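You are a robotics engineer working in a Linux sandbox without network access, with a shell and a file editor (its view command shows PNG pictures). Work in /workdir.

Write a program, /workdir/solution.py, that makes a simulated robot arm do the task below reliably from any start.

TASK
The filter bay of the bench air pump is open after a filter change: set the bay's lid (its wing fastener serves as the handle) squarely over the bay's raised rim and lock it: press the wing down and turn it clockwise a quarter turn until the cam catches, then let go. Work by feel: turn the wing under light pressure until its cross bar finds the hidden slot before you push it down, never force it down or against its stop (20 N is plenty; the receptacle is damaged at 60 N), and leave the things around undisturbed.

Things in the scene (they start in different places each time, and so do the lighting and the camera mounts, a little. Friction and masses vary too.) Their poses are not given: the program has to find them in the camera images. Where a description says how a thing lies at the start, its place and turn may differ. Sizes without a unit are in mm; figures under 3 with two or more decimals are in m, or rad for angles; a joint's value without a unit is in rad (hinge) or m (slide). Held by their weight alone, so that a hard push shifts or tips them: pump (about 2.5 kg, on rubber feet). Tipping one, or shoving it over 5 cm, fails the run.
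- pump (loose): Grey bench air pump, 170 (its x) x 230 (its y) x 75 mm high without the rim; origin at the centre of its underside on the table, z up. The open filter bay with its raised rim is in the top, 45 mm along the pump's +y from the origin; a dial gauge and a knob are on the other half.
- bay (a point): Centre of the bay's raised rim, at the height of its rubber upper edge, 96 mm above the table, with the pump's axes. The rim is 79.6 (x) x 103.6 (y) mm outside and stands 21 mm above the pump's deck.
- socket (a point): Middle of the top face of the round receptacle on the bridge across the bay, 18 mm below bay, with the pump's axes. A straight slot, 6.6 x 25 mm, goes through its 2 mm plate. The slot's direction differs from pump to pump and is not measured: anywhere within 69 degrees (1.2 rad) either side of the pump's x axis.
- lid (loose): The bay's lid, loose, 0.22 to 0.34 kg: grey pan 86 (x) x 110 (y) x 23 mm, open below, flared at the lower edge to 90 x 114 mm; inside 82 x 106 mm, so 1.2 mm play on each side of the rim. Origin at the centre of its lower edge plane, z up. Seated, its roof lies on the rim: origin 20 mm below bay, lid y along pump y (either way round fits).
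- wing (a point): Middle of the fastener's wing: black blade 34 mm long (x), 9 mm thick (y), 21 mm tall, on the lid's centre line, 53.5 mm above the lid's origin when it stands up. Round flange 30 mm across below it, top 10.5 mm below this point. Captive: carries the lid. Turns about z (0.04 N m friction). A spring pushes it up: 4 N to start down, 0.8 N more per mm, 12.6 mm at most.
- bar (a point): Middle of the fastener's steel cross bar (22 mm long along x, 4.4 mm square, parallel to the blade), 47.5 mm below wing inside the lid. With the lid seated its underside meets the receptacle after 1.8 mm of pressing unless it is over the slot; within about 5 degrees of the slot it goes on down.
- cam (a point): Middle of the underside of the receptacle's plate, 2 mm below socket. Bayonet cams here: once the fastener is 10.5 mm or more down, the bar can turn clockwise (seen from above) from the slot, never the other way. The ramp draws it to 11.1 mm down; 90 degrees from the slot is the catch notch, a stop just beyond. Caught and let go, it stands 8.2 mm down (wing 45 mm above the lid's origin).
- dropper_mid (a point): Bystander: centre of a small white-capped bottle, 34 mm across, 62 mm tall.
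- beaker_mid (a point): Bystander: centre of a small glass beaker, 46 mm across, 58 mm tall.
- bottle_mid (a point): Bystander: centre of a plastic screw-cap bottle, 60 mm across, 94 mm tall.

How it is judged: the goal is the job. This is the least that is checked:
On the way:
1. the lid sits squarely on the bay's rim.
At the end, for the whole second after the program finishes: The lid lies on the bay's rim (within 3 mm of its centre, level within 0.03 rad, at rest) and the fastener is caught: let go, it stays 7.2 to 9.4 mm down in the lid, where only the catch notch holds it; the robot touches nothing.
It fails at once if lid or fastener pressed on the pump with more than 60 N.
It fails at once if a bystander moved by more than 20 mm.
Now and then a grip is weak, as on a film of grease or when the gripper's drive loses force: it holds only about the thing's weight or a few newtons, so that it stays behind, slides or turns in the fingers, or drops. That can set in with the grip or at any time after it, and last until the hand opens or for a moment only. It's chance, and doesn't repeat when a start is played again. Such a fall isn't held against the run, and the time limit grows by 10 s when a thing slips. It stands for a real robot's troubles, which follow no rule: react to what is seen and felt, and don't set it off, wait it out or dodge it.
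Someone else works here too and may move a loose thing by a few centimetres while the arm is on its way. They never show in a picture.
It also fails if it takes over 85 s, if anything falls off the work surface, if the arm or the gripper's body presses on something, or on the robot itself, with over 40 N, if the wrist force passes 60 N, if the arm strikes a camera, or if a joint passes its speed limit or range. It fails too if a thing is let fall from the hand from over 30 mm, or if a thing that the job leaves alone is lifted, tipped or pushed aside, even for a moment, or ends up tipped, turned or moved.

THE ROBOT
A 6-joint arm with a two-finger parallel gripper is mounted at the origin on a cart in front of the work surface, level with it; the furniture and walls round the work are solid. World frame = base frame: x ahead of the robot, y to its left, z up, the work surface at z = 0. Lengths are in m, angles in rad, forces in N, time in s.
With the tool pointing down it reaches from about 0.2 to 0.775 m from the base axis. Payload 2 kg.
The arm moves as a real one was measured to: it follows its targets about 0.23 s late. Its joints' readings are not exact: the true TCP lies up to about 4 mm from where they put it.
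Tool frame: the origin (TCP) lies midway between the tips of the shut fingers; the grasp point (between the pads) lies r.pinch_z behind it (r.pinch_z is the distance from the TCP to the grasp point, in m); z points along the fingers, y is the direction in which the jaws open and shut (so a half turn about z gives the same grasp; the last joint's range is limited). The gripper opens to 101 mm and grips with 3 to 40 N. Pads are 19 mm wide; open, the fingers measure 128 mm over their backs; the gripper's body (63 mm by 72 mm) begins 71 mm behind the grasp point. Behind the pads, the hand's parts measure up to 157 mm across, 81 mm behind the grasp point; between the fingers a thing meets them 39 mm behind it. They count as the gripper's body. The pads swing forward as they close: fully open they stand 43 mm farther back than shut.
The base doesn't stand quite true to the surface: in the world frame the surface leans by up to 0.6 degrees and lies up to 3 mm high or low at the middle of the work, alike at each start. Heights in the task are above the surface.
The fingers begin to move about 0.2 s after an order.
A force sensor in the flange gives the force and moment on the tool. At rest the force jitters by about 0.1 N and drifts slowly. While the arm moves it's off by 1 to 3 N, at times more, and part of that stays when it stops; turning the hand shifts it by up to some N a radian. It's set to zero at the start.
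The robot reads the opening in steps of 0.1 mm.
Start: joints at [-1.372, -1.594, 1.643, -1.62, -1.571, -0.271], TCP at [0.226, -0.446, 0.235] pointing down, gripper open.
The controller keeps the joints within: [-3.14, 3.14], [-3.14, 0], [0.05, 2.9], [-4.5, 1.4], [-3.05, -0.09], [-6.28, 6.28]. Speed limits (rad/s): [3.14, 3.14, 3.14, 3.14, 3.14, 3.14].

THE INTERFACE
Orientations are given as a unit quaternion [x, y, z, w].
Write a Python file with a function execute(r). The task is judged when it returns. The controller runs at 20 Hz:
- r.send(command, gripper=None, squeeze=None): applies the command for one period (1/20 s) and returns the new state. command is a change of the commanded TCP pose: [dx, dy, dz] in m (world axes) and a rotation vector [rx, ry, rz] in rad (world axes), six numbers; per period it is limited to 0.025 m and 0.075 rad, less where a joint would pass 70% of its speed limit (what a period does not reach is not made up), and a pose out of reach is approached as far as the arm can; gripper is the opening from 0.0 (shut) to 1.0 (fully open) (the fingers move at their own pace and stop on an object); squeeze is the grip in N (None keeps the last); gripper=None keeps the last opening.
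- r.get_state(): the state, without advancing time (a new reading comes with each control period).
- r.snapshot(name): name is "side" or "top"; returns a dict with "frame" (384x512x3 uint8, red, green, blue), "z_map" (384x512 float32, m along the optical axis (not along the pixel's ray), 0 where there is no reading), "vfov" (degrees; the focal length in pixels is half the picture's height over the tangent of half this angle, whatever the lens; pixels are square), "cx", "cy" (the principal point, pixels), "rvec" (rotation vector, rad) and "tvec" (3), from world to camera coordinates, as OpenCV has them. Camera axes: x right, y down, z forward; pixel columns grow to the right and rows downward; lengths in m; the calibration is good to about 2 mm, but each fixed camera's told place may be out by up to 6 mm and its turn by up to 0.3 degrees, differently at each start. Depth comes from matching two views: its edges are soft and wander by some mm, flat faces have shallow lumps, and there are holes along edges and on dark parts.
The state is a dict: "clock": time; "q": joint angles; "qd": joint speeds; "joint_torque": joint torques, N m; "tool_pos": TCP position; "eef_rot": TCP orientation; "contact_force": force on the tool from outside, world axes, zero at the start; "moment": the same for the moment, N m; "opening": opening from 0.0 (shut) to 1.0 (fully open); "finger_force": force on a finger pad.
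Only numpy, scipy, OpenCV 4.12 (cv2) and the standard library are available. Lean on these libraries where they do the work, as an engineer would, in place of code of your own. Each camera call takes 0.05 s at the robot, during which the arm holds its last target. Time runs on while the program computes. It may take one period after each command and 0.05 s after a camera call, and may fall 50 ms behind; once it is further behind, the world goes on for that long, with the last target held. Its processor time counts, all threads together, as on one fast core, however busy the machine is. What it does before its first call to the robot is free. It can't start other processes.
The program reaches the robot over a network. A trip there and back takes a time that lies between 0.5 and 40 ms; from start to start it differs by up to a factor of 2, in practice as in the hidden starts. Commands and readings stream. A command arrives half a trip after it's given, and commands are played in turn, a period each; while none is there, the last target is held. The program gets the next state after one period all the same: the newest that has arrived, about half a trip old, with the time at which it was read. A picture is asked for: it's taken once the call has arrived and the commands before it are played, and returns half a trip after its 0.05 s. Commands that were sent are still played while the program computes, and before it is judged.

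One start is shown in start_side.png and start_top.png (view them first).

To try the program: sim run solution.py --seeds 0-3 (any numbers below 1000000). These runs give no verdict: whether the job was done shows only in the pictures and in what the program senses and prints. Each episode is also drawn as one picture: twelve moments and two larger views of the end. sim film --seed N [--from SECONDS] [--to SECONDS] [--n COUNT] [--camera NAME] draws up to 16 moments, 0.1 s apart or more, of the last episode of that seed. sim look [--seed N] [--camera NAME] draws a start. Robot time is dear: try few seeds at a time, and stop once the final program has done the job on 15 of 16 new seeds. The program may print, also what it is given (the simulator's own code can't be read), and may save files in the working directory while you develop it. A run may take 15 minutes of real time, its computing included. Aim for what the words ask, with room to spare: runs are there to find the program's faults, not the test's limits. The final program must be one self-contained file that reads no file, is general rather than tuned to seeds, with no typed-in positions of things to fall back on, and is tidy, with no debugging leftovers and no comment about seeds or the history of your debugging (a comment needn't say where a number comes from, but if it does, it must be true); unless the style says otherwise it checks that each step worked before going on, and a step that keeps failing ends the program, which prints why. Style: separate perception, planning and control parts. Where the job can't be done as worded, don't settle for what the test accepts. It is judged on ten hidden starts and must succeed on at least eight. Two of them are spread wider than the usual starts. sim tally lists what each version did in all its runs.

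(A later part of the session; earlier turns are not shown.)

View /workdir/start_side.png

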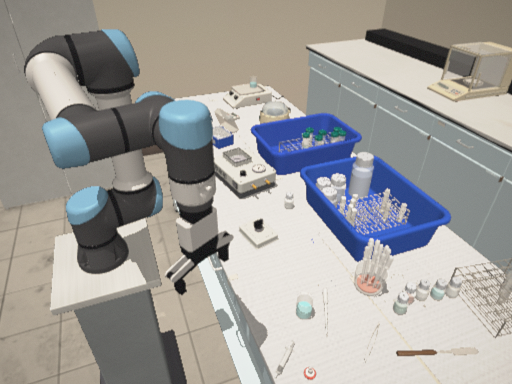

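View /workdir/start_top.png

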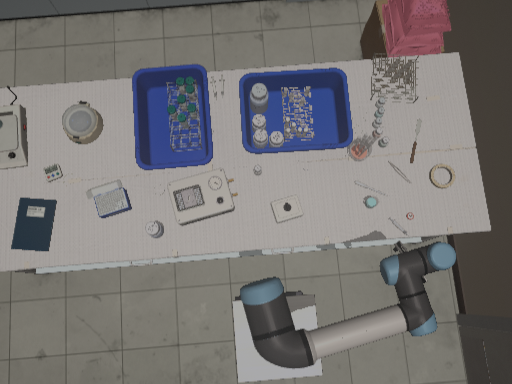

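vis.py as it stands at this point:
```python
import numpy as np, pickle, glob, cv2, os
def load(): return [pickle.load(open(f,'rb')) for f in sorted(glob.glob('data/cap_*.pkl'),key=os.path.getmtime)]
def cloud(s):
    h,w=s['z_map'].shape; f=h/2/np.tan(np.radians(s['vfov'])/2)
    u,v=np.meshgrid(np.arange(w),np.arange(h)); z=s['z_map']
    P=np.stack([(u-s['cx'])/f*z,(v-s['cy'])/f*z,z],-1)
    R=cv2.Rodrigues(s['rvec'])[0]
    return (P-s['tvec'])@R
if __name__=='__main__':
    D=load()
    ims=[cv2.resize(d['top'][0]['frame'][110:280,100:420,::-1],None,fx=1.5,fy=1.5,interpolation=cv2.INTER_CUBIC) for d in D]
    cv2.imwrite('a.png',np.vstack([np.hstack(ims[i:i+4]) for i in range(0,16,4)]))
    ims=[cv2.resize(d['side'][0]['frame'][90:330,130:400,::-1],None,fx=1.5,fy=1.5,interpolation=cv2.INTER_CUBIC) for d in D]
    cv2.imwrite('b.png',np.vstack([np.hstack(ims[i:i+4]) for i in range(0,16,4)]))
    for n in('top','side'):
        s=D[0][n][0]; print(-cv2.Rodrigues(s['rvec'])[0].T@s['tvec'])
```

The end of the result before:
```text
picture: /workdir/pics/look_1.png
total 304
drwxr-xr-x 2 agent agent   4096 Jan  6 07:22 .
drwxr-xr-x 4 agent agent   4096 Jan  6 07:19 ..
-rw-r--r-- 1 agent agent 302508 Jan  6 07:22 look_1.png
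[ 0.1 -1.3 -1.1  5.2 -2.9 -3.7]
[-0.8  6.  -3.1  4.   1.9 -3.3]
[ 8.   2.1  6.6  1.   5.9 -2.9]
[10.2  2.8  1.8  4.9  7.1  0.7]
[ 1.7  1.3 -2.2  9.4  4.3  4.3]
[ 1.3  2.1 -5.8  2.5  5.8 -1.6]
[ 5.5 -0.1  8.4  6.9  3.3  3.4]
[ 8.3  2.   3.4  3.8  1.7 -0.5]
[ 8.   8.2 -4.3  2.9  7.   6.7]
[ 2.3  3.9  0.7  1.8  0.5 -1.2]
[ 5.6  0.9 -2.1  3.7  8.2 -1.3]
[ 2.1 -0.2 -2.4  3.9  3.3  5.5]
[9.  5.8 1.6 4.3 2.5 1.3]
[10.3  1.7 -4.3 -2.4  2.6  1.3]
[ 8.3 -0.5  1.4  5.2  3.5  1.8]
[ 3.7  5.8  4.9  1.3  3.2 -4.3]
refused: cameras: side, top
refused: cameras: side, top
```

```bash
cd /workdir; cat > v3.py <<'E'
from vis import *
from scipy import ndimage as ni
D=load()
rows=[];rows2=[]
for d in D:
    s=d['top'][0]; g=np.mean([x['frame'].mean(2) for x in d['top']],0); P=np.nanmedian([np.where(x['z_map'][...,None]>0,cloud(x),np.nan) for x in d['top']],0)
    bg=cv2.medianBlur(g.astype('u1'),25)
    lab,n=ni.label(g<.5*bg)
    for k in range(1,n+1):
        m=lab==k; p=np.nanmean(P[m],0)
        if 35<m.sum()<120 and .3<p[0]<.7 and abs(p[1])<.45 and .02<p[2]<.07:
            v,u=np.round(ni.center_of_mass(m)).astype(int); print(m.sum(),p.round(3))
            f=s['frame'][v-22:v+22,u-22:u+22,::-1]
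            a=cv2.resize(f,None,fx=6,fy=6,interpolation=cv2.INTER_CUBIC)
            b=cv2.resize((np.clip(f[14:30,14:30].astype(float)-f.min(),0,40)*6).astype('u1'),(264,264),interpolation=cv2.INTER_NEAREST)
            s2=d['side'][0]; c=cv2.Rodrigues(s2['rvec'])[0]@p+s2['tvec']; F=192/np.tan(np.radians(s2['vfov'])/2)
            u,v=int(c[0]/c[2]*F+s2['cx']),int(c[1]/c[2]*F+s2['cy'])
            e=cv2.resize(s2['frame'][v-18:v+26,u-22:u+22,::-1],None,fx=6,fy=6,interpolation=cv2.INTER_CUBIC)
            rows.append(np.hstack([a,b,e]))
rows=rows[:12]
cv2.imwrite('a.png',np.vstack([np.hstack(rows[i:i+2]) for i in range(0,12,2)]))
E
python3 v3.py 2>/dev/null
```

View /workdir/a.png

```text
49 [ 0.6   -0.299  0.041]
48 [ 0.507 -0.196  0.036]
49 [0.591 0.306 0.048]
85 [ 0.452 -0.203  0.037]
46 [0.579 0.165 0.048]
63 [ 0.398 -0.086  0.024]
41 [ 0.568 -0.207  0.043]
108 [0.472 0.183 0.039]
44 [0.528 0.263 0.038]
105 [ 0.504 -0.104  0.022]
39 [0.542 0.267 0.054]
45 [ 0.466 -0.115  0.045]
50 [ 0.578 -0.186  0.042]
41 [0.546 0.175 0.043]
45 [0.523 0.203 0.043]
47 [ 0.61  -0.074  0.042]
44 [0.554 0.36  0.044]
103 [0.478 0.235 0.026]
44 [ 0.479 -0.048  0.051]
42 [ 0.608 -0.076  0.041]
49 [ 0.473 -0.061  0.048]
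37 [0.542 0.156 0.052]
43 [ 0.437 -0.055  0.04 ]
```

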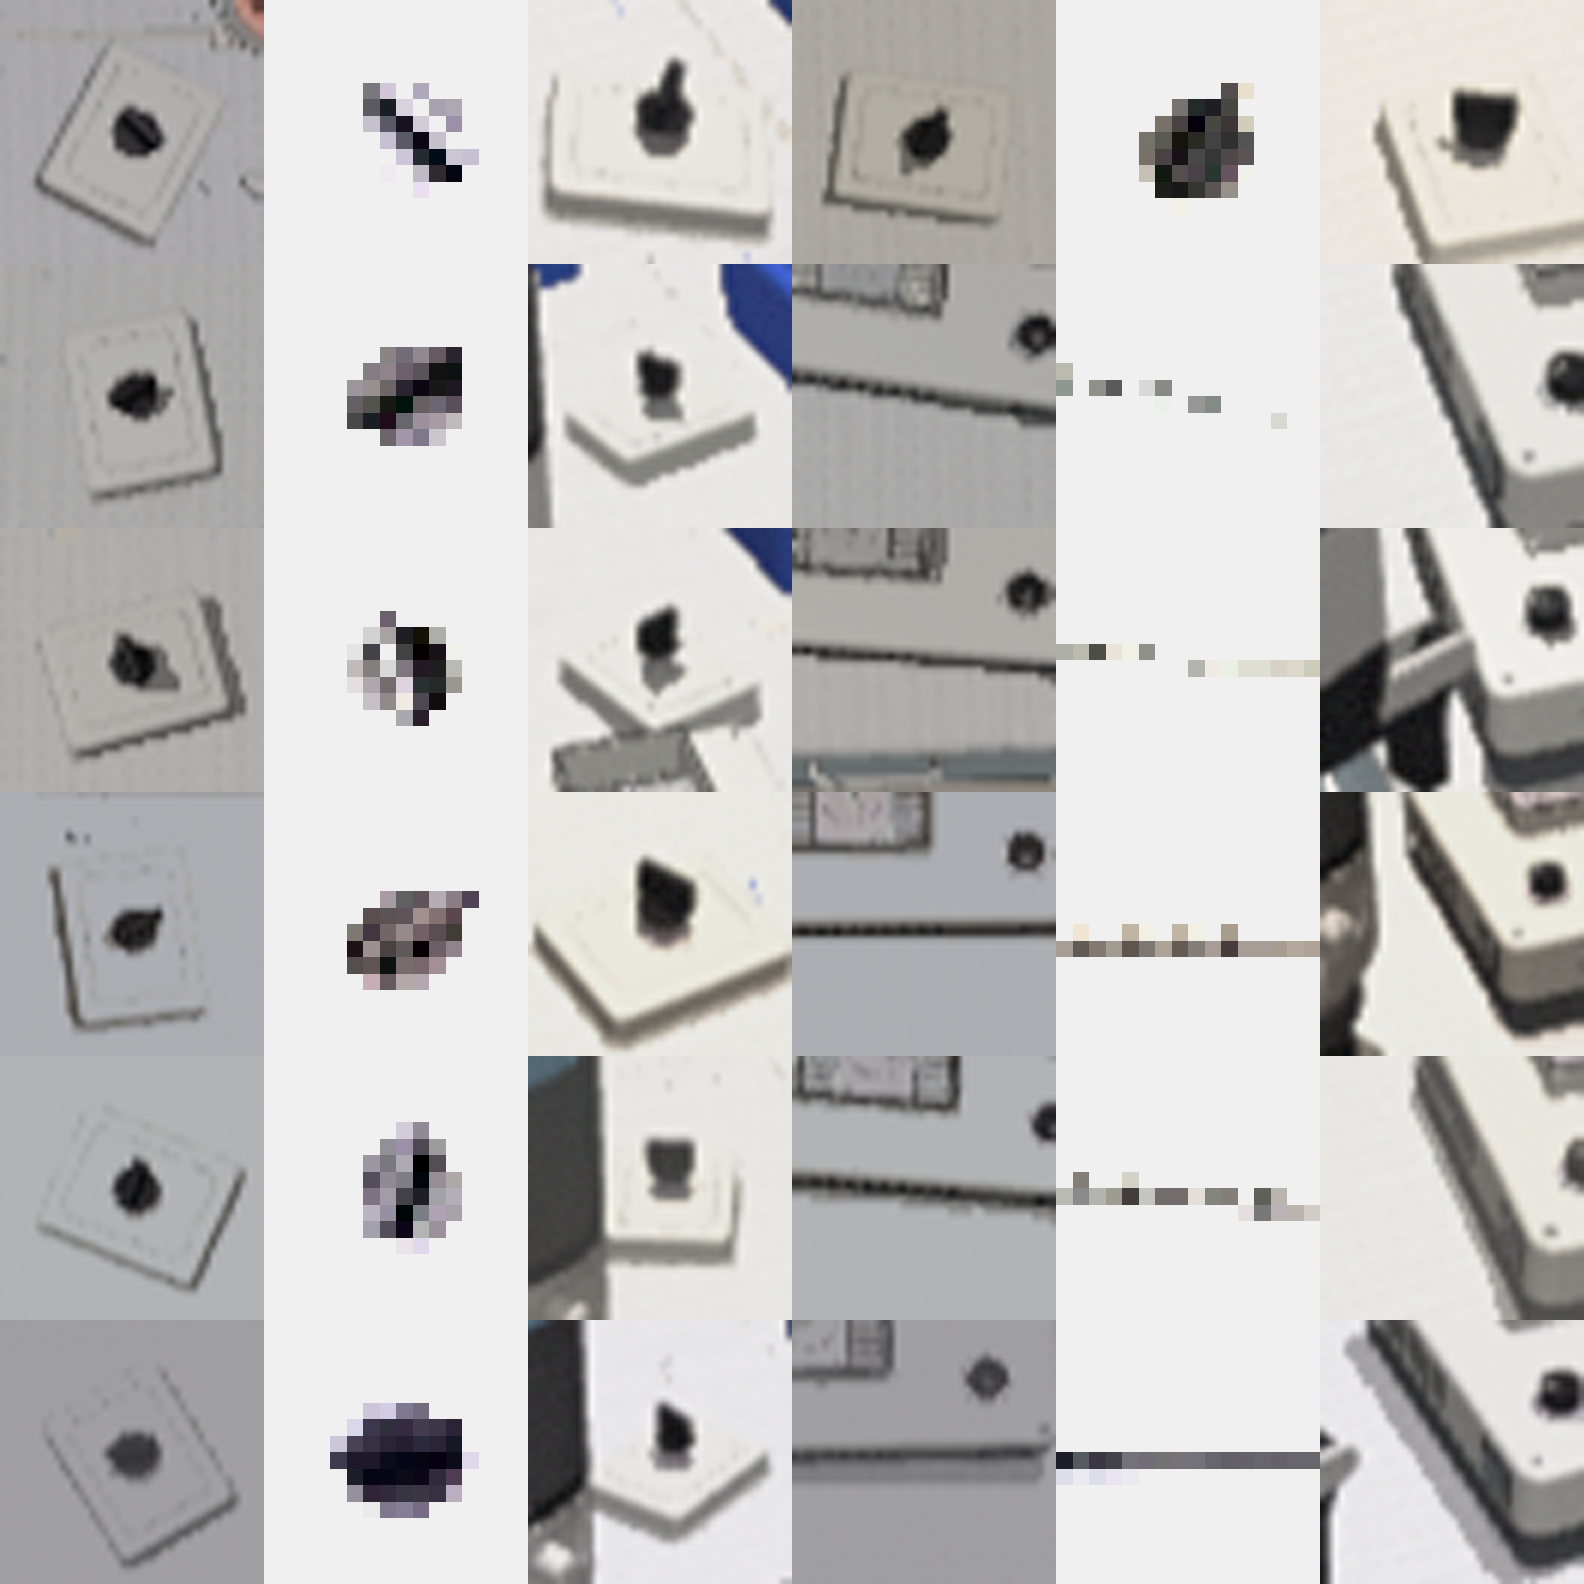

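```bash
cd /workdir; cat > p_head.py <<'E'
"""Set the pump's lid on the filter bay and lock its quarter-turn fastener."""
from dataclasses import dataclass, replace

import cv2
import numpy as np
from scipy import ndimage, optimize
from scipy.spatial.transform import Rotation

cv2.setNumThreads(1)

# Sizes of the things (m). Heights on the lid are above its lower edge.
DECK_Z, RIM_Z = 0.075, 0.096
PUMP_SIZE, BAY_OFFSET = (0.170, 0.230), 0.045
RIM_SIZE, RIM_WALL = (0.0796, 0.1036), 0.003
LID_SIZE, LID_FLARE, LID_TOP = (0.086, 0.110), (0.090, 0.114), 0.023
SEAT_DEPTH = 0.020
BLADE_SIZE, BLADE_TOP = (0.034, 0.009), 0.064
FLANGE_RADIUS, FLANGE_TOP, FLANGE_THICKNESS = 0.015, 0.043, 0.004
REACH = (0.25, 0.775)


class StepFailed(Exception):
    """A step did not give the result that the next one needs."""


def turn2(angle):
    c, s = np.cos(angle), np.sin(angle)
    return np.array([[c, -s], [s, c]])


def wrap_half(angle):
    """The smallest turn that does the same to a thing with half-turn symmetry."""
    return (angle + np.pi / 2) % np.pi - np.pi / 2

E
cat > p_perc.py <<'E'

# ------------------------------------------------------------------ perception

@dataclass
class Bay:
    xy: np.ndarray
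    yaw: float


@dataclass
class Lid:
    xy: np.ndarray
    z: float
    yaw: float
    blade: float


class View:
    """The mean of a few pictures from one camera, with the camera's geometry."""

    def __init__(self, shots):
        first = shots[0]
        self.grey = np.mean([cv2.cvtColor(s["frame"], cv2.COLOR_RGB2GRAY) for s in shots],
                            axis=0, dtype=np.float32)
        depths = np.array([s["z_map"] for s in shots])
        self.depth = depths.sum(0) / np.maximum((depths > 0).sum(0), 1).astype(np.float32)
        self.focal = self.grey.shape[0] / 2 / np.tan(np.radians(first["vfov"]) / 2)
        self.centre = np.array([first["cx"], first["cy"]])
        self.rot = cv2.Rodrigues(np.asarray(first["rvec"], float))[0]
        self.eye = -self.rot.T @ first["tvec"]
        rows, cols = np.indices(self.grey.shape, dtype=np.float32)
        up = self.rot[:, 2]
        self.height = (self.eye[2] + self.depth * (up[0] * (cols - first["cx"]) / self.focal
                       + up[1] * (rows - first["cy"]) / self.focal + up[2])).astype(np.float32)
        self.height[self.depth <= 0] = np.nan

    def project(self, points):
        cam = (points - self.eye) @ self.rot.T
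        return cam[..., :2] / cam[..., 2:] * self.focal + self.centre

    def sample(self, image, points):
        pixels = self.project(points).astype(np.float32)
        return cv2.remap(image, pixels, None, cv2.INTER_LINEAR, borderMode=cv2.BORDER_REPLICATE)

    def level(self):
        """Shift the camera's told height so that the work surface lies at z = 0."""
        points = plane_grid((0.5, 0.0), (0.2, 0.5), 0.01, 0.0)
        heights = self.sample(self.height, points)
        table = np.median(heights[np.abs(heights) < 0.02])
        self.eye = self.eye - [0, 0, table]
        self.height -= table
        return self
E
python3 - <<'E'
import sys; sys.path.insert(0,'/workdir')
from vis import *
D=load()
from scipy import ndimage as ni
rows=[]
for d in D[:8]:
    s=d['top'][0]; P=cloud(s); m=ni.binary_erosion(ni.binary_closing((P[...,2]>.055)&(P[...,2]<.11)&(abs(P[...,1])<.5)&(P[...,0]>.3)&(P[...,0]<.7),iterations=2),iterations=16)
    v,u=np.round(ni.center_of_mass(m)).astype(int)
    rows.append(cv2.resize(s['frame'][v-24:v+24,u-36:u+12,::-1],None,fx=9,fy=9,interpolation=cv2.INTER_NEAREST))
cv2.imwrite('a.png',np.vstack([np.hstack(rows[:4]),np.hstack(rows[4:])]))
E
```

View /workdir/a.png

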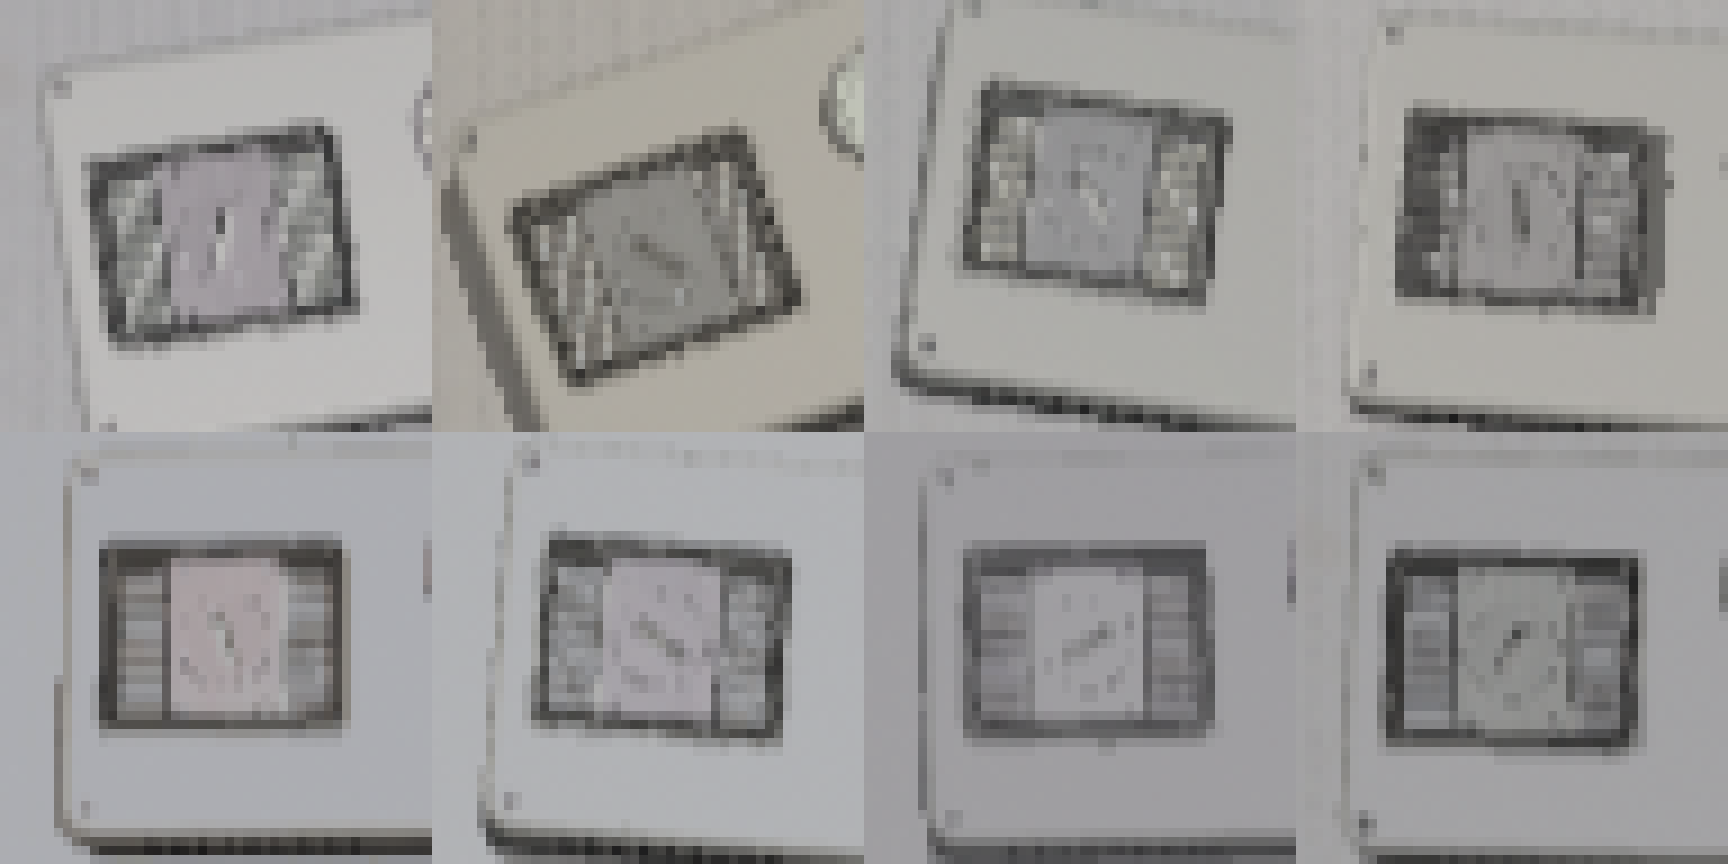

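```bash
cd /workdir; cat >> p_perc.py <<'E'


def plane_grid(centre, half, step, z, yaw=0.0):
    """Points on a level plane; the first index runs along x, the second along y."""
    axes = [np.arange(-round(h / step), round(h / step) + 1) * step for h in half]
    xy = np.stack(np.meshgrid(*axes, indexing="ij"), -1) @ turn2(yaw).T + centre
    return np.dstack([xy, np.full(xy.shape[:2], z)])


def rectangle(xy, yaw, size, z):
    corners = np.array([[1, 1], [-1, 1], [-1, -1], [1, -1]]) * np.asarray(size) / 2
    return np.c_[corners @ turn2(yaw).T + xy, np.full(4, z)]


def circle(xy, radius, z):
    angles = np.arange(12) * np.pi / 6
    radius = radius * 1.023         # a 12-gon of the circle's area
    return np.c_[xy[0] + radius * np.cos(angles), xy[1] + radius * np.sin(angles), np.full(12, z)]


def cast_shadow(points, light, floor):
    flat = points[:, :2] + np.outer(points[:, 2] - floor, light)
    return np.c_[flat, np.full(len(points), floor)]


def walls(view, lower, upper, inner=False):
    """Those of a box's four side faces whose outer (or inner) side the camera sees."""
    faces = []
    for i in range(4):
        j = (i + 1) % 4
        outward = np.cross(lower[j] - lower[i], upper[i] - lower[i])
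        seen = (outward @ (view.eye - lower[i]) > 0) != inner
        faces.append([np.array([lower[i], lower[j], upper[j], upper[i]])] if seen else [])
    return faces


class Patch:
    """Pixels round a thing, to be compared with a drawing of it.

    A drawing is a list of layers from back to front, each a list of convex bodies given by their
    corners. Every layer has one grey level, found by least squares, so lighting does not matter.
    """

    def __init__(self, view, outline, hole=None):
        mask = np.zeros(view.grey.shape, np.uint8)
        for points, value in ((outline, 1), (hole, 0)):
            if points is not None:
                hull = cv2.convexHull(np.round(view.project(points)).astype(np.int32))
                cv2.fillConvexPoly(mask, hull, value)
        mask[view.height > outline[:, 2].max() + 0.03] = 0
        rows, cols = np.nonzero(mask)
        if len(rows) < 50:
            raise StepFailed("the camera's view is blocked")
        self.view, self.pixels, self.grey = view, np.c_[cols, rows].T, view.grey[rows, cols]

    def cover(self, body):
        corners = self.view.project(body)
        hull = corners[cv2.convexHull(corners.astype(np.float32), returnPoints=False)[:, 0]]
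        edges = np.roll(hull, -1, 0) - hull
        normals = edges[:, ::-1] * [1, -1] / (np.linalg.norm(edges, axis=1, keepdims=True) + 1e-9)
        outside = normals @ self.pixels - (normals * hull).sum(1, keepdims=True)
        inside = np.clip(0.5 - outside / 1.3, 0, 1)
        return np.maximum(inside.min(0) + np.partition(inside, 1, 0)[1] - 1, 0) \
            if len(hull) <= 4 else inside.min(0)

    def misfit(self, drawing):
        free, shares = np.ones(len(self.grey)), []
        for layer in filter(None, reversed(drawing)):
            share = np.minimum(np.max([self.cover(body) for body in layer], 0), free)
            shares.append(share)
            free = free - share
        shares = np.array(shares + [free])
        levels = np.linalg.solve(shares @ shares.T + 1e-2 * np.eye(len(shares)),
                                 shares @ self.grey + 1e-2 * self.grey.mean())
        return levels @ shares - self.grey

    def best(self, draw, guesses):
        return min(guesses, key=lambda guess: np.square(self.misfit(draw(*guess))).sum())

    def fit(self, draw, guess, steps):
        """Refine a drawing's parameters; also tell how much of the contrast it explains."""
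        guess, steps = np.array(guess, float), np.array(steps)
        result = optimize.least_squares(lambda p: self.misfit(draw(*(guess + (p - 1) * steps))),
                                        np.ones(len(guess)), diff_step=0.1, max_nfev=10, ftol=1e-3)
        return guess + (result.x - 1) * steps, 1 - np.mean(result.fun ** 2) / self.grey.var()


LIGHTS = [(0.0, 0.0)] + [tuple(turn2(a) @ [length, 0]) for length in (0.3, 0.7)
                         for a in np.arange(8) * np.pi / 4]


def fit_bay(view, bay):
    """Fit a drawing of the rim to the picture, starting from a near guess."""
    def draw(x, y, yaw, light_x, light_y):
        base, top = (rectangle((x, y), yaw, RIM_SIZE, z) for z in (DECK_Z, RIM_Z))
        floor, mouth = (rectangle((x, y), yaw, np.subtract(RIM_SIZE, 2 * RIM_WALL), z)
                        for z in (DECK_Z, RIM_Z))
        shadow = np.r_[base, cast_shadow(top, (light_x, light_y), DECK_Z)]
        return [[shadow], *walls(view, base, top), [top], [mouth],
                *walls(view, floor, mouth, inner=True)]

    around = np.add(RIM_SIZE, 0.026)
    patch = Patch(view, np.r_[rectangle(bay.xy, bay.yaw, around, DECK_Z),
                              rectangle(bay.xy, bay.yaw, around, RIM_Z)],
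                  hole=rectangle(bay.xy, bay.yaw, np.subtract(RIM_SIZE, 0.03), RIM_Z))
    guess = patch.best(draw, [(*bay.xy, bay.yaw, *light) for light in LIGHTS])
    found, quality = patch.fit(draw, guess, (0.002, 0.002, 0.03, 0.2, 0.2))
    return Bay(found[:2], found[2]), quality


def find_bay(view):
    """The pump is the only wide thing of its height; the bay is the dark frame on it."""
    step = 0.005
    grid = plane_grid((0.5, 0.0), (0.35, 0.7), step, DECK_Z)
    heights = view.sample(view.height, grid)
    deck = ndimage.uniform_filter((np.abs(heights - 0.08) < 0.03).astype(np.float32), 28)
    deck[np.linalg.norm(grid[..., :2], axis=-1) > REACH[1]] = 0
    if deck.max() < 0.6:
        raise StepFailed("no pump in sight")
    labels, _ = ndimage.label(deck > deck.max() - 0.1)
    middle = grid[labels == labels.flat[deck.argmax()]].mean(0)[:2]

    step = 0.002
    grid = plane_grid(middle, (0.16, 0.16), step, RIM_Z - 0.005)
    picture = view.sample(view.grey, grid)
    window = plane_grid((0, 0), (0.08, 0.08), step, 0)[..., :2]
    matches = []
    for yaw in np.radians(np.arange(-90, 90, 5)):
        outside = (np.abs(window @ turn2(yaw)) - np.divide(RIM_SIZE, 2)).max(-1)
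        ring, band = np.abs(outside + 0.002) < 0.003, np.abs(outside - 0.008) < 0.003
        kernel = (band / band.sum() - ring / ring.sum()).astype(np.float32)
        _, score, _, (col, row) = cv2.minMaxLoc(cv2.matchTemplate(picture, kernel, cv2.TM_CCORR))
        matches.append((score, yaw, *grid[row + len(kernel) // 2, col + len(kernel) // 2, :2]))
    _, yaw, *xy = max(matches)
    if (turn2(yaw).T @ (xy - middle))[1] < 0:
        yaw += np.pi
    bay, quality = fit_bay(view, Bay(np.array(xy), yaw))
    if DEBUG: print('bay q',quality)
    if quality < 0.6:
        raise StepFailed("the bay's rim is not clear in the picture")
    return bay


def draw_wing(xy, z, blade):
    flange = np.r_[circle(xy, FLANGE_RADIUS, z + FLANGE_TOP - FLANGE_THICKNESS),
                   circle(xy, FLANGE_RADIUS, z + FLANGE_TOP)]
    return flange, np.r_[rectangle(xy, blade, BLADE_SIZE, z + FLANGE_TOP),
                         rectangle(xy, blade, BLADE_SIZE, z + BLADE_TOP)]


def fit_lid(view, lid, search=False):
    """Fit drawings of the wing and the pan to the picture; `search` tries all their turns first."""
    def wing(x, y, blade, light_x, light_y):
        flange, leaf = draw_wing((x, y), lid.z, blade)
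        shadows = [cast_shadow(b, (light_x, light_y), lid.z + LID_TOP) for b in (flange, leaf)]
        return [shadows, [flange], [leaf]]

    def pan(x, y, yaw):
        base = rectangle((x, y), yaw, LID_FLARE, lid.z)
        top = rectangle((x, y), yaw, LID_SIZE, lid.z + LID_TOP)
        return [[np.r_[base, cast_shadow(top, light, lid.z)]], *walls(view, base, top), [top]]

    turns = np.radians(np.arange(0, 180, 10))
    near = np.r_[circle(lid.xy, 0.034, lid.z + LID_TOP), circle(lid.xy, 0.026, lid.z + BLADE_TOP)]
    patch = Patch(view, near)
    light = patch.best(wing, [(*lid.xy, lid.blade, *light) for light in LIGHTS])[3:]
    guess = patch.best(wing, [(*lid.xy, a, *light) for a in (turns if search else [lid.blade])])
    (x, y, blade, *light), quality = patch.fit(wing, guess, (0.002, 0.002, 0.2, 0.2, 0.2))

    patch = Patch(view, circle((x, y), 0.08, lid.z + LID_TOP / 2), hole=near)
    turns = np.radians(np.arange(0, 180, 5))
    guess = patch.best(pan, [(x, y, a) for a in (turns if search else [lid.yaw])])
    (px, py, yaw), q2 = patch.fit(pan, guess, (0.002, 0.002, 0.03))
    if DEBUG: print('lid q %.2f %.2f'%(quality,q2),'pan-wing',np.round([(px-x)*1e3,(py-y)*1e3],1),np.round(light,2))
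    return Lid(np.array([x, y]), lid.z, yaw, blade), quality


def find_wings(view, grid):
    """Grid points where the picture has a dark spot of the wing's size on a bright ground."""
    step = np.linalg.norm(grid[1, 0] - grid[0, 0])
    picture = view.sample(view.grey, grid)
    radius = np.linalg.norm(plane_grid((0, 0), (0.033, 0.033), step, 0), axis=-1)
    spot = cv2.filter2D(picture, -1, (radius < 0.012) / np.sum(radius < 0.012))
    ring = (radius > 0.024) & (radius < 0.033)
    contrast = 1 - spot / (cv2.filter2D(picture, -1, ring / ring.sum()) + 1)
    peaks = (contrast == ndimage.maximum_filter(contrast, 9)) & (contrast > 0.35)
    return grid[peaks][np.argsort(-contrast[peaks])]


def find_lid(view, bay):
    """The lid is a black spot that stands on a plateau, on the table or on the pump."""
    for spot in find_wings(view, plane_grid((0.5, 0.0), (0.27, 0.6), 0.003, FLANGE_TOP + 0.005)):
        around = view.sample(view.height, circle(spot[:2], 0.031, spot[2])[None])
        if not REACH[0] < np.linalg.norm(spot[:2]) < REACH[1] or np.isnan(around).sum() > 4:
            continue
        roof = np.nanmedian(around)
        if not 0.012 < roof < 0.04:
            continue
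        lid, quality = fit_lid(view, Lid(spot[:2], 0.0, 0.0, 0.0), search=True)
        if quality > 0.85:
            return lid
    raise StepFailed("no lid in sight")
E
cat > t1.py <<'E'
import time
from vis import *
DEBUG=True
exec(open('p_head.py').read()+open('p_perc.py').read())
D=load(); ims=[]
for d in D:
    t=time.time(); v=View(d['top']).level(); t1=time.time(); b=find_bay(v); t2=time.time(); l=find_lid(v,b); t3=time.time()
    print('   ',b.xy.round(4),np.degrees(b.yaw).round(1),l.xy.round(4),np.degrees([l.yaw,l.blade,wrap_half(l.blade-l.yaw)]).round(1),np.round([t1-t,t2-t1,t3-t2],2))
    def crop(v,c,polys):
        u,w=np.round(v.project(c)).astype(int); im=cv2.resize(d['top'][0]['frame'][w-22:w+22,u-22:u+22,::-1],None,fx=5,fy=5,interpolation=cv2.INTER_CUBIC)
        for p in polys: cv2.polylines(im,[(((v.project(p)-[u-22,w-22]+.5)*5-.5)*16).astype('i4')],True,(0,0,255),1,cv2.LINE_AA,4)
        return im
    ims+=[crop(v,np.r_[b.xy,.09],[rectangle(b.xy,b.yaw,RIM_SIZE,RIM_Z)]),crop(v,np.r_[l.xy,.02],[rectangle(l.xy,l.yaw,LID_SIZE,LID_TOP),rectangle(l.xy,l.blade,BLADE_SIZE,BLADE_TOP)])]
cv2.imwrite('a.png',np.vstack([np.hstack(ims[i:i+8]) for i in range(0,32,8)]))
E
python3 t1.py
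```

View /workdir/a.png

```text
bay q 0.8524169944337019
lid q 0.96 0.84 pan-wing [ 1.6 -2. ] [-0.18  0.35]
    [0.4491 0.174 ] 8.1 [ 0.6004 -0.2994] [ 61.1  40.2 -20.9] [0.01 0.12 0.09]
bay q 0.8285604433254764
lid q 0.96 0.90 pan-wing [ 1.4 -1. ] [-0.12  0.14]
    [0.4885 0.194 ] 18.8 [ 0.506 -0.195] [170.8 150.  -20.8] [0.01 0.1  0.07]
bay q 0.8415659291042654
lid q 0.93 0.89 pan-wing [1.9 1.8] [ 0.07 -0.17]
    [ 0.5407 -0.1595] -8.6 [0.5913 0.3063] [101.6 107.9   6.3] [0.   0.12 0.1 ]
bay q 0.8266686426466385
lid q 0.95 0.90 pan-wing [1.4 1.6] [ 0.02 -0.47]
    [ 0.4851 -0.0443] -5.8 [0.5801 0.1654] [13.8 24.8 11. ] [0.   0.15 0.09]
bay q 0.8432374185330593
lid q 0.96 0.92 pan-wing [ 1.7 -1.4] [ 0.25 -0.14]
    [0.5544 0.2299] -0.6 [ 0.5675 -0.2056] [ 95.9 117.2  21.4] [0.   0.13 0.09]
bay q 0.8651653249173705
lid q 0.96 0.93 pan-wing [1.6 1.1] [0.2  0.11]
    [ 0.5889 -0.071 ] -5.9 [0.5271 0.2638] [155.5 160.8   5.3] [0.   0.13 0.08]
bay q 0.8509486844527204
lid q 0.96 0.90 pan-wing [1.8 0.1] [-0.07  0.02]
    [ 0.5439 -0.0369] 1.6 [0.5427 0.2677] [123.1 113.3  -9.7] [0.01 0.1  0.1 ]
bay q 0.8816118729600829
lid q 0.96 0.90 pan-wing [ 2.  -2.1] [0.41 0.25]
    [0.4759 0.1961] -1.4 [ 0.5764 -0.1848] [38.1 41.4  3.3] [0.   0.1  0.08]
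bay q 0.8937729863757364
lid q 0.97 0.83 pan-wing [1.4 0.3] [0.04 0.17]
    [ 0.5842 -0.1152] -2.7 [0.5463 0.1757] [100.1 117.1  17.1] [0.   0.13 0.08]
bay q 0.802542299749858
lid q 0.97 0.93 pan-wing [1.4 1. ] [1.9  1.53]
    [ 0.5275 -0.0529] 14.8 [0.5222 0.2026] [49.4 50.1  0.8] [0.   0.09 0.08]
bay q 0.8906493765077924
lid q 0.93 0.86 pan-wing [ 1.9 -0.7] [0.25 0.03]
    [0.5011 0.3423] 13.6 [ 0.609 -0.074] [88.  90.9  2.9] [0.   0.1  0.08]
bay q 0.8645223841259176
lid q 0.95 0.92 pan-wing [1.5 1. ] [-0.65 -0.59]
    [ 0.5263 -0.1695] -7.4 [0.5538 0.3607] [41.7 44.9  3.2] [0.   0.12 0.08]
bay q 0.8231251067045473
lid q 0.96 0.87 pan-wing [ 2.6 -0.9] [ 0.15 -0.07]
    [0.5612 0.2752] -3.7 [ 0.4794 -0.0482] [55.1 73.1 18. ] [0.   0.11 0.09]
bay q 0.861939450407103
lid q 0.97 0.90 pan-wing [ 0.7 -1. ] [-0.24 -0.05]
    [0.5042 0.215 ] -1.1 [ 0.6095 -0.0764] [ 6.9 29.4 22.5] [0.   0.13 0.09]
bay q 0.8528812622764896
lid q 0.95 0.64 pan-wing [ 0.3 -1.5] [ 0.88 -0.43]
    [0.4772 0.3536] 16.3 [ 0.4734 -0.0608] [131.  130.6  -0.4] [0.   0.11 0.08]
bay q 0.7980829789595378
lid q 0.97 0.92 pan-wing [1.4 1.1] [0.23 0.03]
    [ 0.5223 -0.0426] -7.0 [0.5425 0.1557] [109.  129.7  20.7] [0.01 0.12 0.08]
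```

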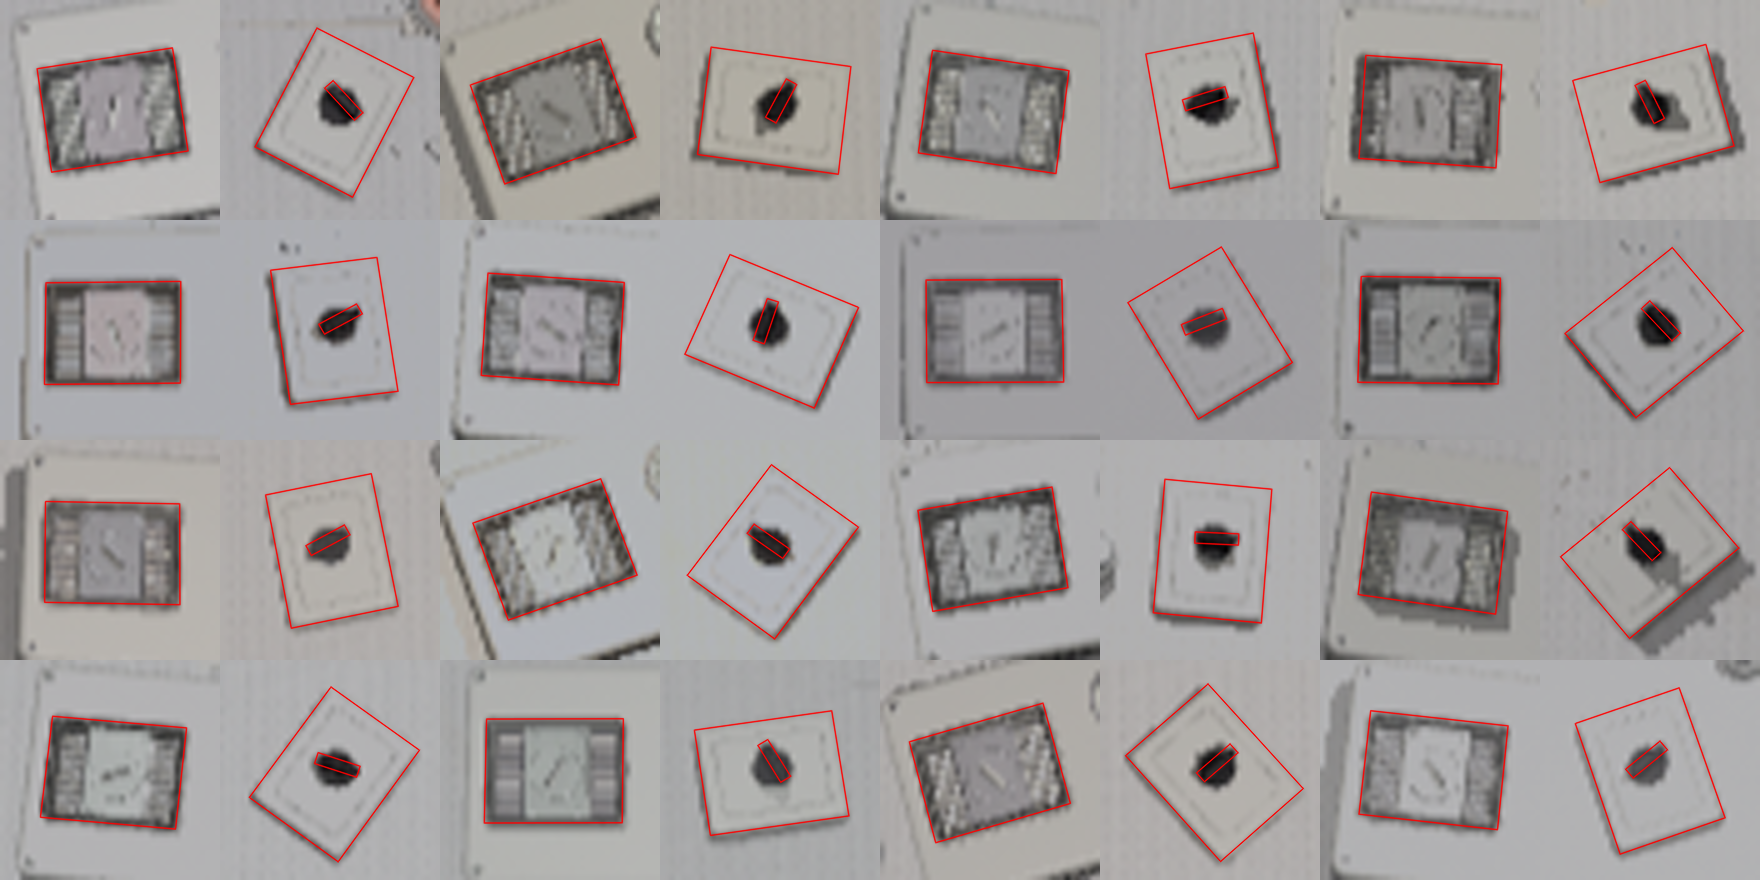

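```bash
cd /workdir; cat > t2.py <<'E'
import time
from vis import *
DEBUG=True
exec(open('p_head.py').read()+open('p_perc.py').read())
D=load(); ims=[]
for d in D:
    DEBUG=False
    v=View(d['top']).level(); b=find_bay(v); l=find_lid(v,b); DEBUG=True
    s=View(d['side']).level()
    try:
        sp=find_wings(s,plane_grid(l.xy,(.06,.06),.002,.05))[0]
        l2,q=fit_lid(s,replace(l,xy=sp[:2]))
    except Exception as e: print(e); continue
    print('    ',((l2.xy-l.xy)*1e3).round(1),np.degrees([l2.yaw-l.yaw,l2.blade-l.blade]).round(1))
    try:
        b2,q=fit_bay(s,replace(b,xy=b.xy+l2.xy-l.xy));print('    bay',((b2.xy-b.xy)*1e3).round(1),np.degrees(b2.yaw-b.yaw).round(1),q)
    except Exception as e: print(e)
    def crop(v,c,polys):
        u,w=np.round(v.project(c)).astype(int); im=cv2.resize(d['side'][0]['frame'][w-22:w+22,u-22:u+22,::-1],None,fx=10,fy=10,interpolation=cv2.INTER_CUBIC)
        for p in polys: cv2.polylines(im,[(((v.project(p)-[u-22,w-22]+.5)*10-.5)*16).astype('i4')],True,(0,0,255),1,cv2.LINE_AA,4)
        return im
    l=l2
    ims+=[crop(s,np.r_[l.xy,.02],[rectangle(l.xy,l.yaw,LID_SIZE,LID_TOP),rectangle(l.xy,l.yaw,LID_FLARE,0),circle(l.xy,.015,.043),rectangle(l.xy,l.blade,BLADE_SIZE,BLADE_TOP)])]
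cv2.imwrite('a.png',np.vstack([np.hstack(ims[i:i+4]) for i in range(0,12,4)]))
E
python3 t2.py
```

View /workdir/a.png

```text
lid q 0.86 0.87 pan-wing [5.4 6.3] [-1.26  1.22]
     [-0.8 -1.7] [-0.9  5.6]
    bay [2.5 3.4] 0.1 0.9348523350378874
lid q 0.94 0.86 pan-wing [1.7 2.2] [-0.02  0.29]
     [  6.5 -16.2] [-0.1  2.2]
    bay [  7.5 -14.2] 1.0 0.7388343104495249
lid q 0.94 0.85 pan-wing [0.8 1.4] [0.12 0.03]
     [-5.6  2.8] [ 0.1 -2.4]
    bay [-2.5 -0.5] 0.0 0.908738949308068
lid q 0.93 0.90 pan-wing [0.7 2. ] [ 0.03 -0.25]
     [-2.8  4.7] [-1.6  9.5]
    bay [-2.2  9. ] -1.0 0.7362438529725579
lid q 0.94 0.87 pan-wing [2.2 3.3] [0.23 0.39]
     [-1.7 -5.6] [ 0.1 -9. ]
    bay [0.5 3.1] -0.2 0.923908036803563
lid q 0.93 0.83 pan-wing [ 1.  -0.7] [0.06 0.14]
     [ 3.3 -1.1] [ 1.2 -0.4]
    bay [ 7.  -2.6] -0.0 0.8595601823656627
lid q 0.94 0.83 pan-wing [2.  5.6] [0.13 0.51]
     [ 3.6 -0.8] [  0.5 -16.5]
    bay [4.8 3.5] -0.4 0.9283825576137138
lid q 0.85 0.90 pan-wing [ 6.5 10.1] [ 0.99 -1.15]
     [-12.9 -10. ] [ 0.7 -1.5]
    bay [-7.   2.8] -0.4 0.9282348314765592
lid q 0.95 0.86 pan-wing [1.8 2.9] [0.22 0.37]
     [-5.4 -5.4] [-0.8 -5.4]
    bay [-4.3 -3.6] -1.7 0.9064905295017187
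lid q 0.96 0.91 pan-wing [1.4 4.4] [0.16 0.33]
     [  1.6 -11. ] [-0.2  2.8]
    bay [ 3. -8.] -0.8 0.9187856457426952
lid q 0.95 0.84 pan-wing [1.8 4.3] [0.01 0.37]
     [-12.9  -0.2] [  0.  -11.7]
    bay [-12.4  12.9] -0.2 0.7307349676482173
lid q 0.91 0.76 pan-wing [-5.2  0.6] [-0.46 -0.21]
     [ 8.4 -1.2] [0.8 9.6]
    bay [9.7 0. ] -1.0 0.7931837136091885
lid q 0.92 0.87 pan-wing [1.6 4.5] [0.23 0.48]
     [-8.1 -9.2] [ 1.5 -4. ]
    bay [-8.1 -3.6] -0.3 0.9131475037148721
lid q 0.95 0.88 pan-wing [1.8 4.6] [0.18 0.41]
     [-12.5  -7.1] [-0.4  8.7]
    bay [-9.  -2.6] -0.7 0.8714573122098452
lid q 0.95 0.87 pan-wing [0.1 3.6] [0.26 0.34]
     [ -3.5 -18.4] [ 0.5 -8.7]
    bay [ -3.6 -15.2] -0.6 0.5503047735452328
lid q 0.94 0.84 pan-wing [1.5 2.4] [0.23 0.52]
     [ 1.4 -5.8] [ -2.4 -17.5]
    bay [ 2.6 -1.4] -0.7 0.8526432627942131
```

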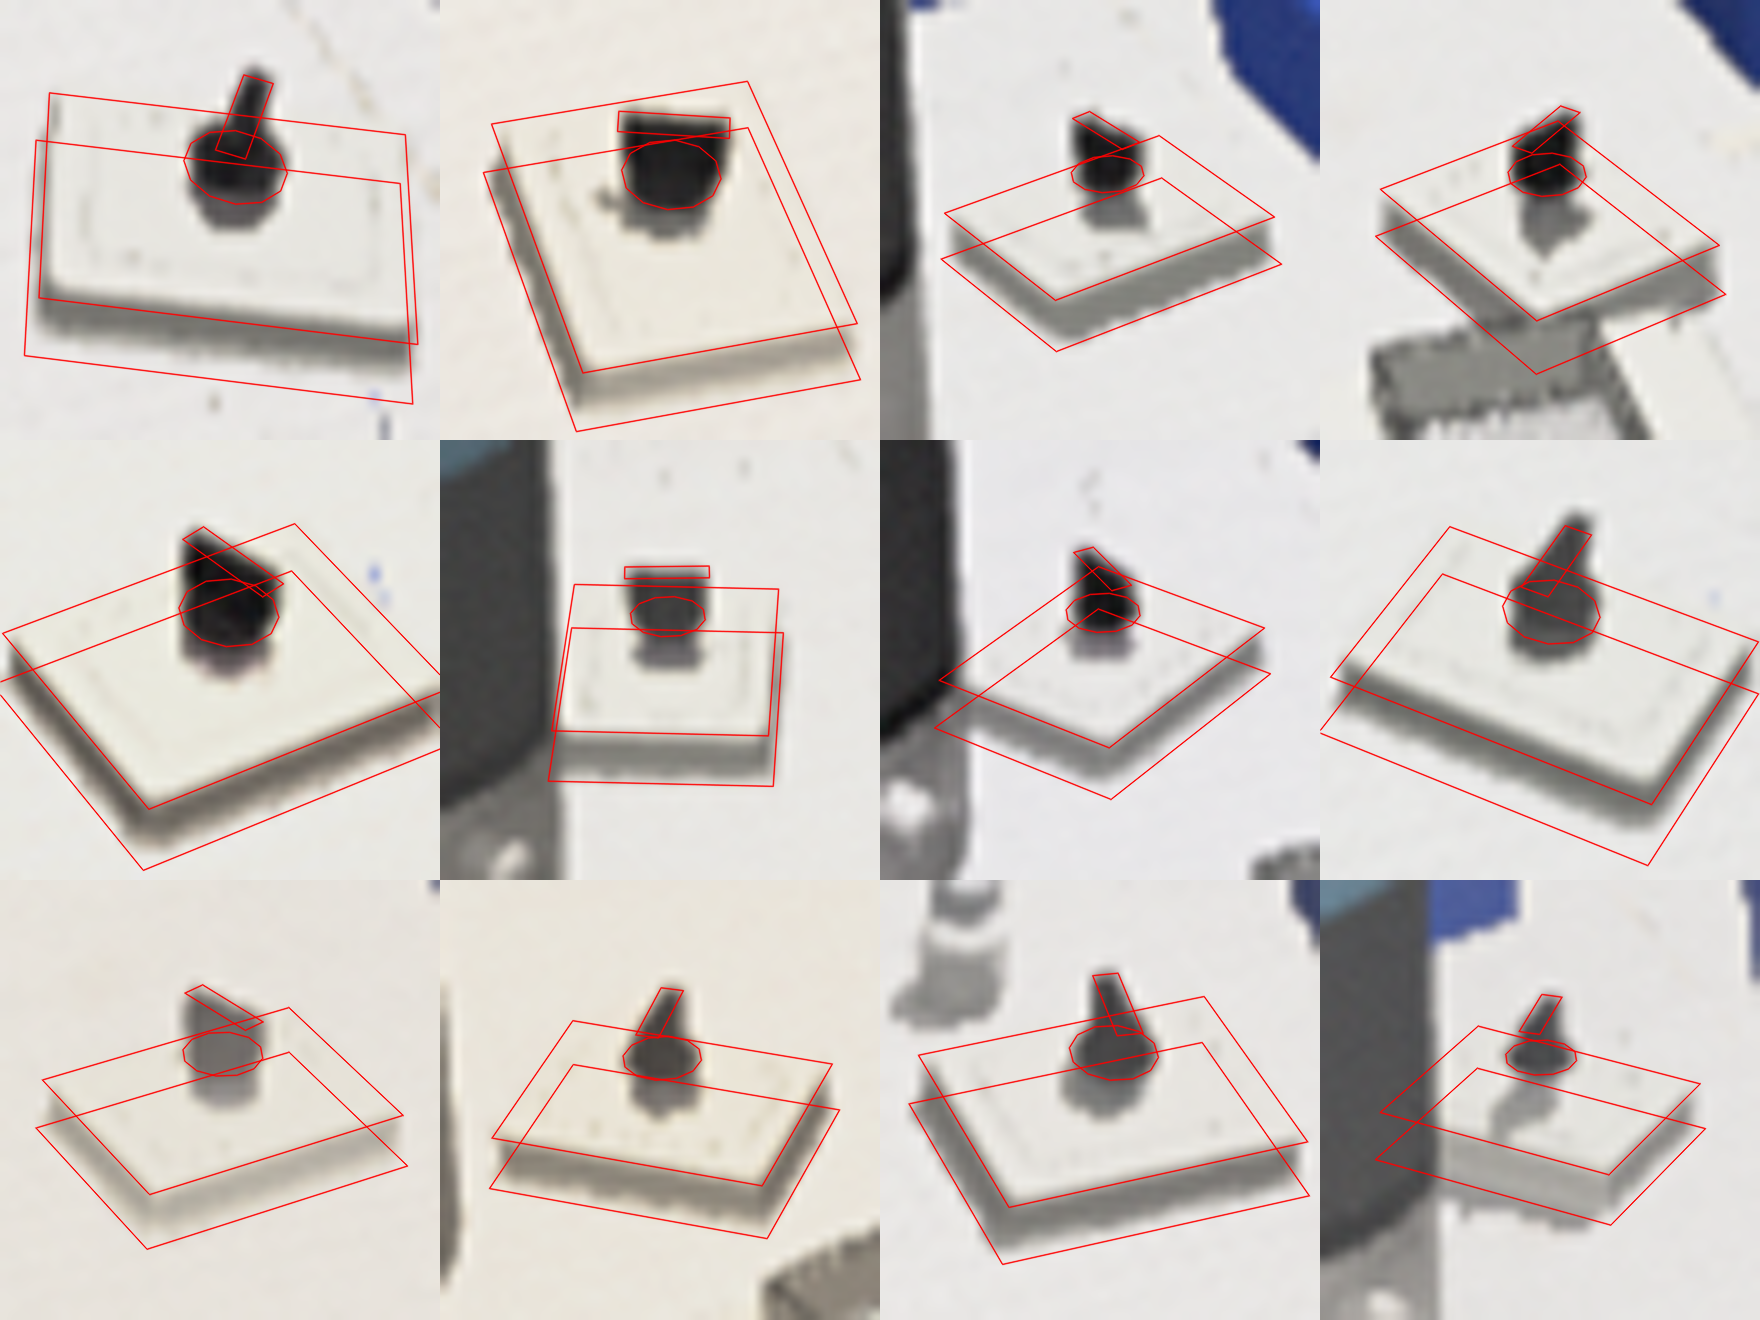

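```bash
cd /workdir; python3 - <<'E'
s=open('p_perc.py').read()
s=s.replace("return [shadows, [flange], [leaf]]","""collar = np.r_[circle((x, y), COLLAR_RADIUS, lid.z + LID_TOP),
                       circle((x, y), COLLAR_RADIUS, lid.z + COLLAR_TOP)]
        return [shadows, [collar], [flange], [leaf]]""")
s=s.replace("""        top = rectangle((x, y), yaw, LID_SIZE, lid.z + LID_TOP)
        return [[np.r_[base, cast_shadow(top, light, lid.z)]], *walls(view, base, top), [top]]""","""        knee, top = (rectangle((x, y), yaw, LID_SIZE, lid.z + z) for z in (FLARE_TOP, LID_TOP))
        shadow = np.r_[base, cast_shadow(top, light, lid.z)]
        return [[shadow], [np.r_[base, knee]], *walls(view, knee, top), [top]]""")
open('p_perc.py','w').write(s)
s=open('p_head.py').read()
s=s.replace("SEAT_DEPTH =","FLARE_TOP, COLLAR_RADIUS, COLLAR_TOP = 0.005, 0.011, 0.027\nSEAT_DEPTH =")
open('p_head.py','w').write(s)
E
cat > t3.py <<'E'
from vis import *
DEBUG=False
exec(open('p_head.py').read()+open('p_perc.py').read())
D=load(); V=[]
for d in D:
    v=View(d['top']).level(); b=find_bay(v); l=find_lid(v,b); s=View(d['side']).level()
    sp=find_wings(s,plane_grid(l.xy,(.06,.06),.002,.05))[0]; V.append((v,s,l,replace(l,xy=sp[:2])))
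def ev(): return np.round([np.mean([1-fit_lid(x[k],x[2+k])[1] for x in V]) for k in (0,1)],4)
for name,vals in (('COLLAR_RADIUS',(.008,.01,.012,.014)),('COLLAR_TOP',(.024,.027,.030)),('FLANGE_THICKNESS',(.001,.002,.003,.005))):
    res=[]
    for x in vals: globals()[name]=x; e=ev(); print(name,x,e); res.append(e.sum())
    globals()[name]=vals[np.argmin(res)]
DEBUG=True
for x in V: fit_lid(x[0],x[2])
print()
for x in V: fit_lid(x[1],x[3])
E
python3 t3.py
```

```text
COLLAR_RADIUS 0.008 [0.0405 0.0637]
COLLAR_RADIUS 0.01 [0.0394 0.0618]
COLLAR_RADIUS 0.012 [0.039  0.0637]
COLLAR_RADIUS 0.014 [0.0405 0.0704]
COLLAR_TOP 0.024 [0.0394 0.0635]
COLLAR_TOP 0.027 [0.0394 0.0618]
COLLAR_TOP 0.03 [0.0394 0.0622]
FLANGE_THICKNESS 0.001 [0.0384 0.0579]
FLANGE_THICKNESS 0.002 [0.0387 0.0583]
FLANGE_THICKNESS 0.003 [0.0389 0.0607]
FLANGE_THICKNESS 0.005 [0.0397 0.0632]
lid q 0.96 0.87 pan-wing [ 1.  -1.3] [ 0.22 -0.17]
lid q 0.96 0.91 pan-wing [ 1.  -0.2] [-0.11  0.14]
lid q 0.93 0.88 pan-wing [1.5 0.7] [ 0.08 -0.16]
lid q 0.96 0.85 pan-wing [0.3 1.7] [ 0.02 -0.46]
lid q 0.97 0.91 pan-wing [ 1.8 -0.6] [ 0.25 -0.16]
lid q 0.96 0.94 pan-wing [0.8 0.4] [0.21 0.13]
lid q 0.96 0.92 pan-wing [1.1 0.1] [-0. -0.]
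lid q 0.96 0.90 pan-wing [ 1.2 -1.4] [-0.07 -0.03]
lid q 0.98 0.77 pan-wing [2.6 1. ] [0.1  0.19]
lid q 0.98 0.95 pan-wing [0.8 0.6] [-0.13 -0.23]
lid q 0.94 0.89 pan-wing [ 1.1 -0.1] [-0.21 -0.04]
lid q 0.96 0.90 pan-wing [0.9 0.4] [-0.61 -0.55]
lid q 0.97 0.90 pan-wing [ 2.2 -0.8] [ 0.17 -0.08]
lid q 0.97 0.91 pan-wing [ 0.7 -0.6] [-0.2  -0.07]
lid q 0.96 0.79 pan-wing [ 0.3 -1.1] [0.26 0.13]
lid q 0.97 0.83 pan-wing [1.7 1.4] [0.23 0.04]

lid q 0.94 0.95 pan-wing [1.8 2.2] [-0.68  0.43]
lid q 0.94 0.87 pan-wing [0.2 0.8] [-0.02  0.29]
lid q 0.95 0.95 pan-wing [0.7 1.2] [0.15 0.07]
lid q 0.95 0.92 pan-wing [0.7 2.2] [ 0.04 -0.26]
lid q 0.94 0.95 pan-wing [0.6 0.8] [0.09 0.17]
lid q 0.94 0.87 pan-wing [ 0.  -1.9] [0.07 0.14]
lid q 0.94 0.88 pan-wing [0.7 2.4] [-0.11  0.15]
lid q 0.90 0.96 pan-wing [1.8 2.8] [ 0.47 -1.24]
lid q 0.96 0.96 pan-wing [0.6 0.1] [0.19 0.34]
lid q 0.96 0.96 pan-wing [0.6 1.3] [0.19 0.41]
lid q 0.96 0.87 pan-wing [0.4 2.6] [0.   0.36]
lid q 0.94 0.78 pan-wing [-1.9  2.2] [-0.62 -0.47]
lid q 0.93 0.93 pan-wing [1.  1.8] [0.27 0.59]
lid q 0.95 0.95 pan-wing [0.8 2.2] [0.16 0.44]
lid q 0.95 0.91 pan-wing [0.5 1.2] [0.27 0.35]
lid q 0.94 0.90 pan-wing [0.8 0.4] [0.09 0.36]
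```

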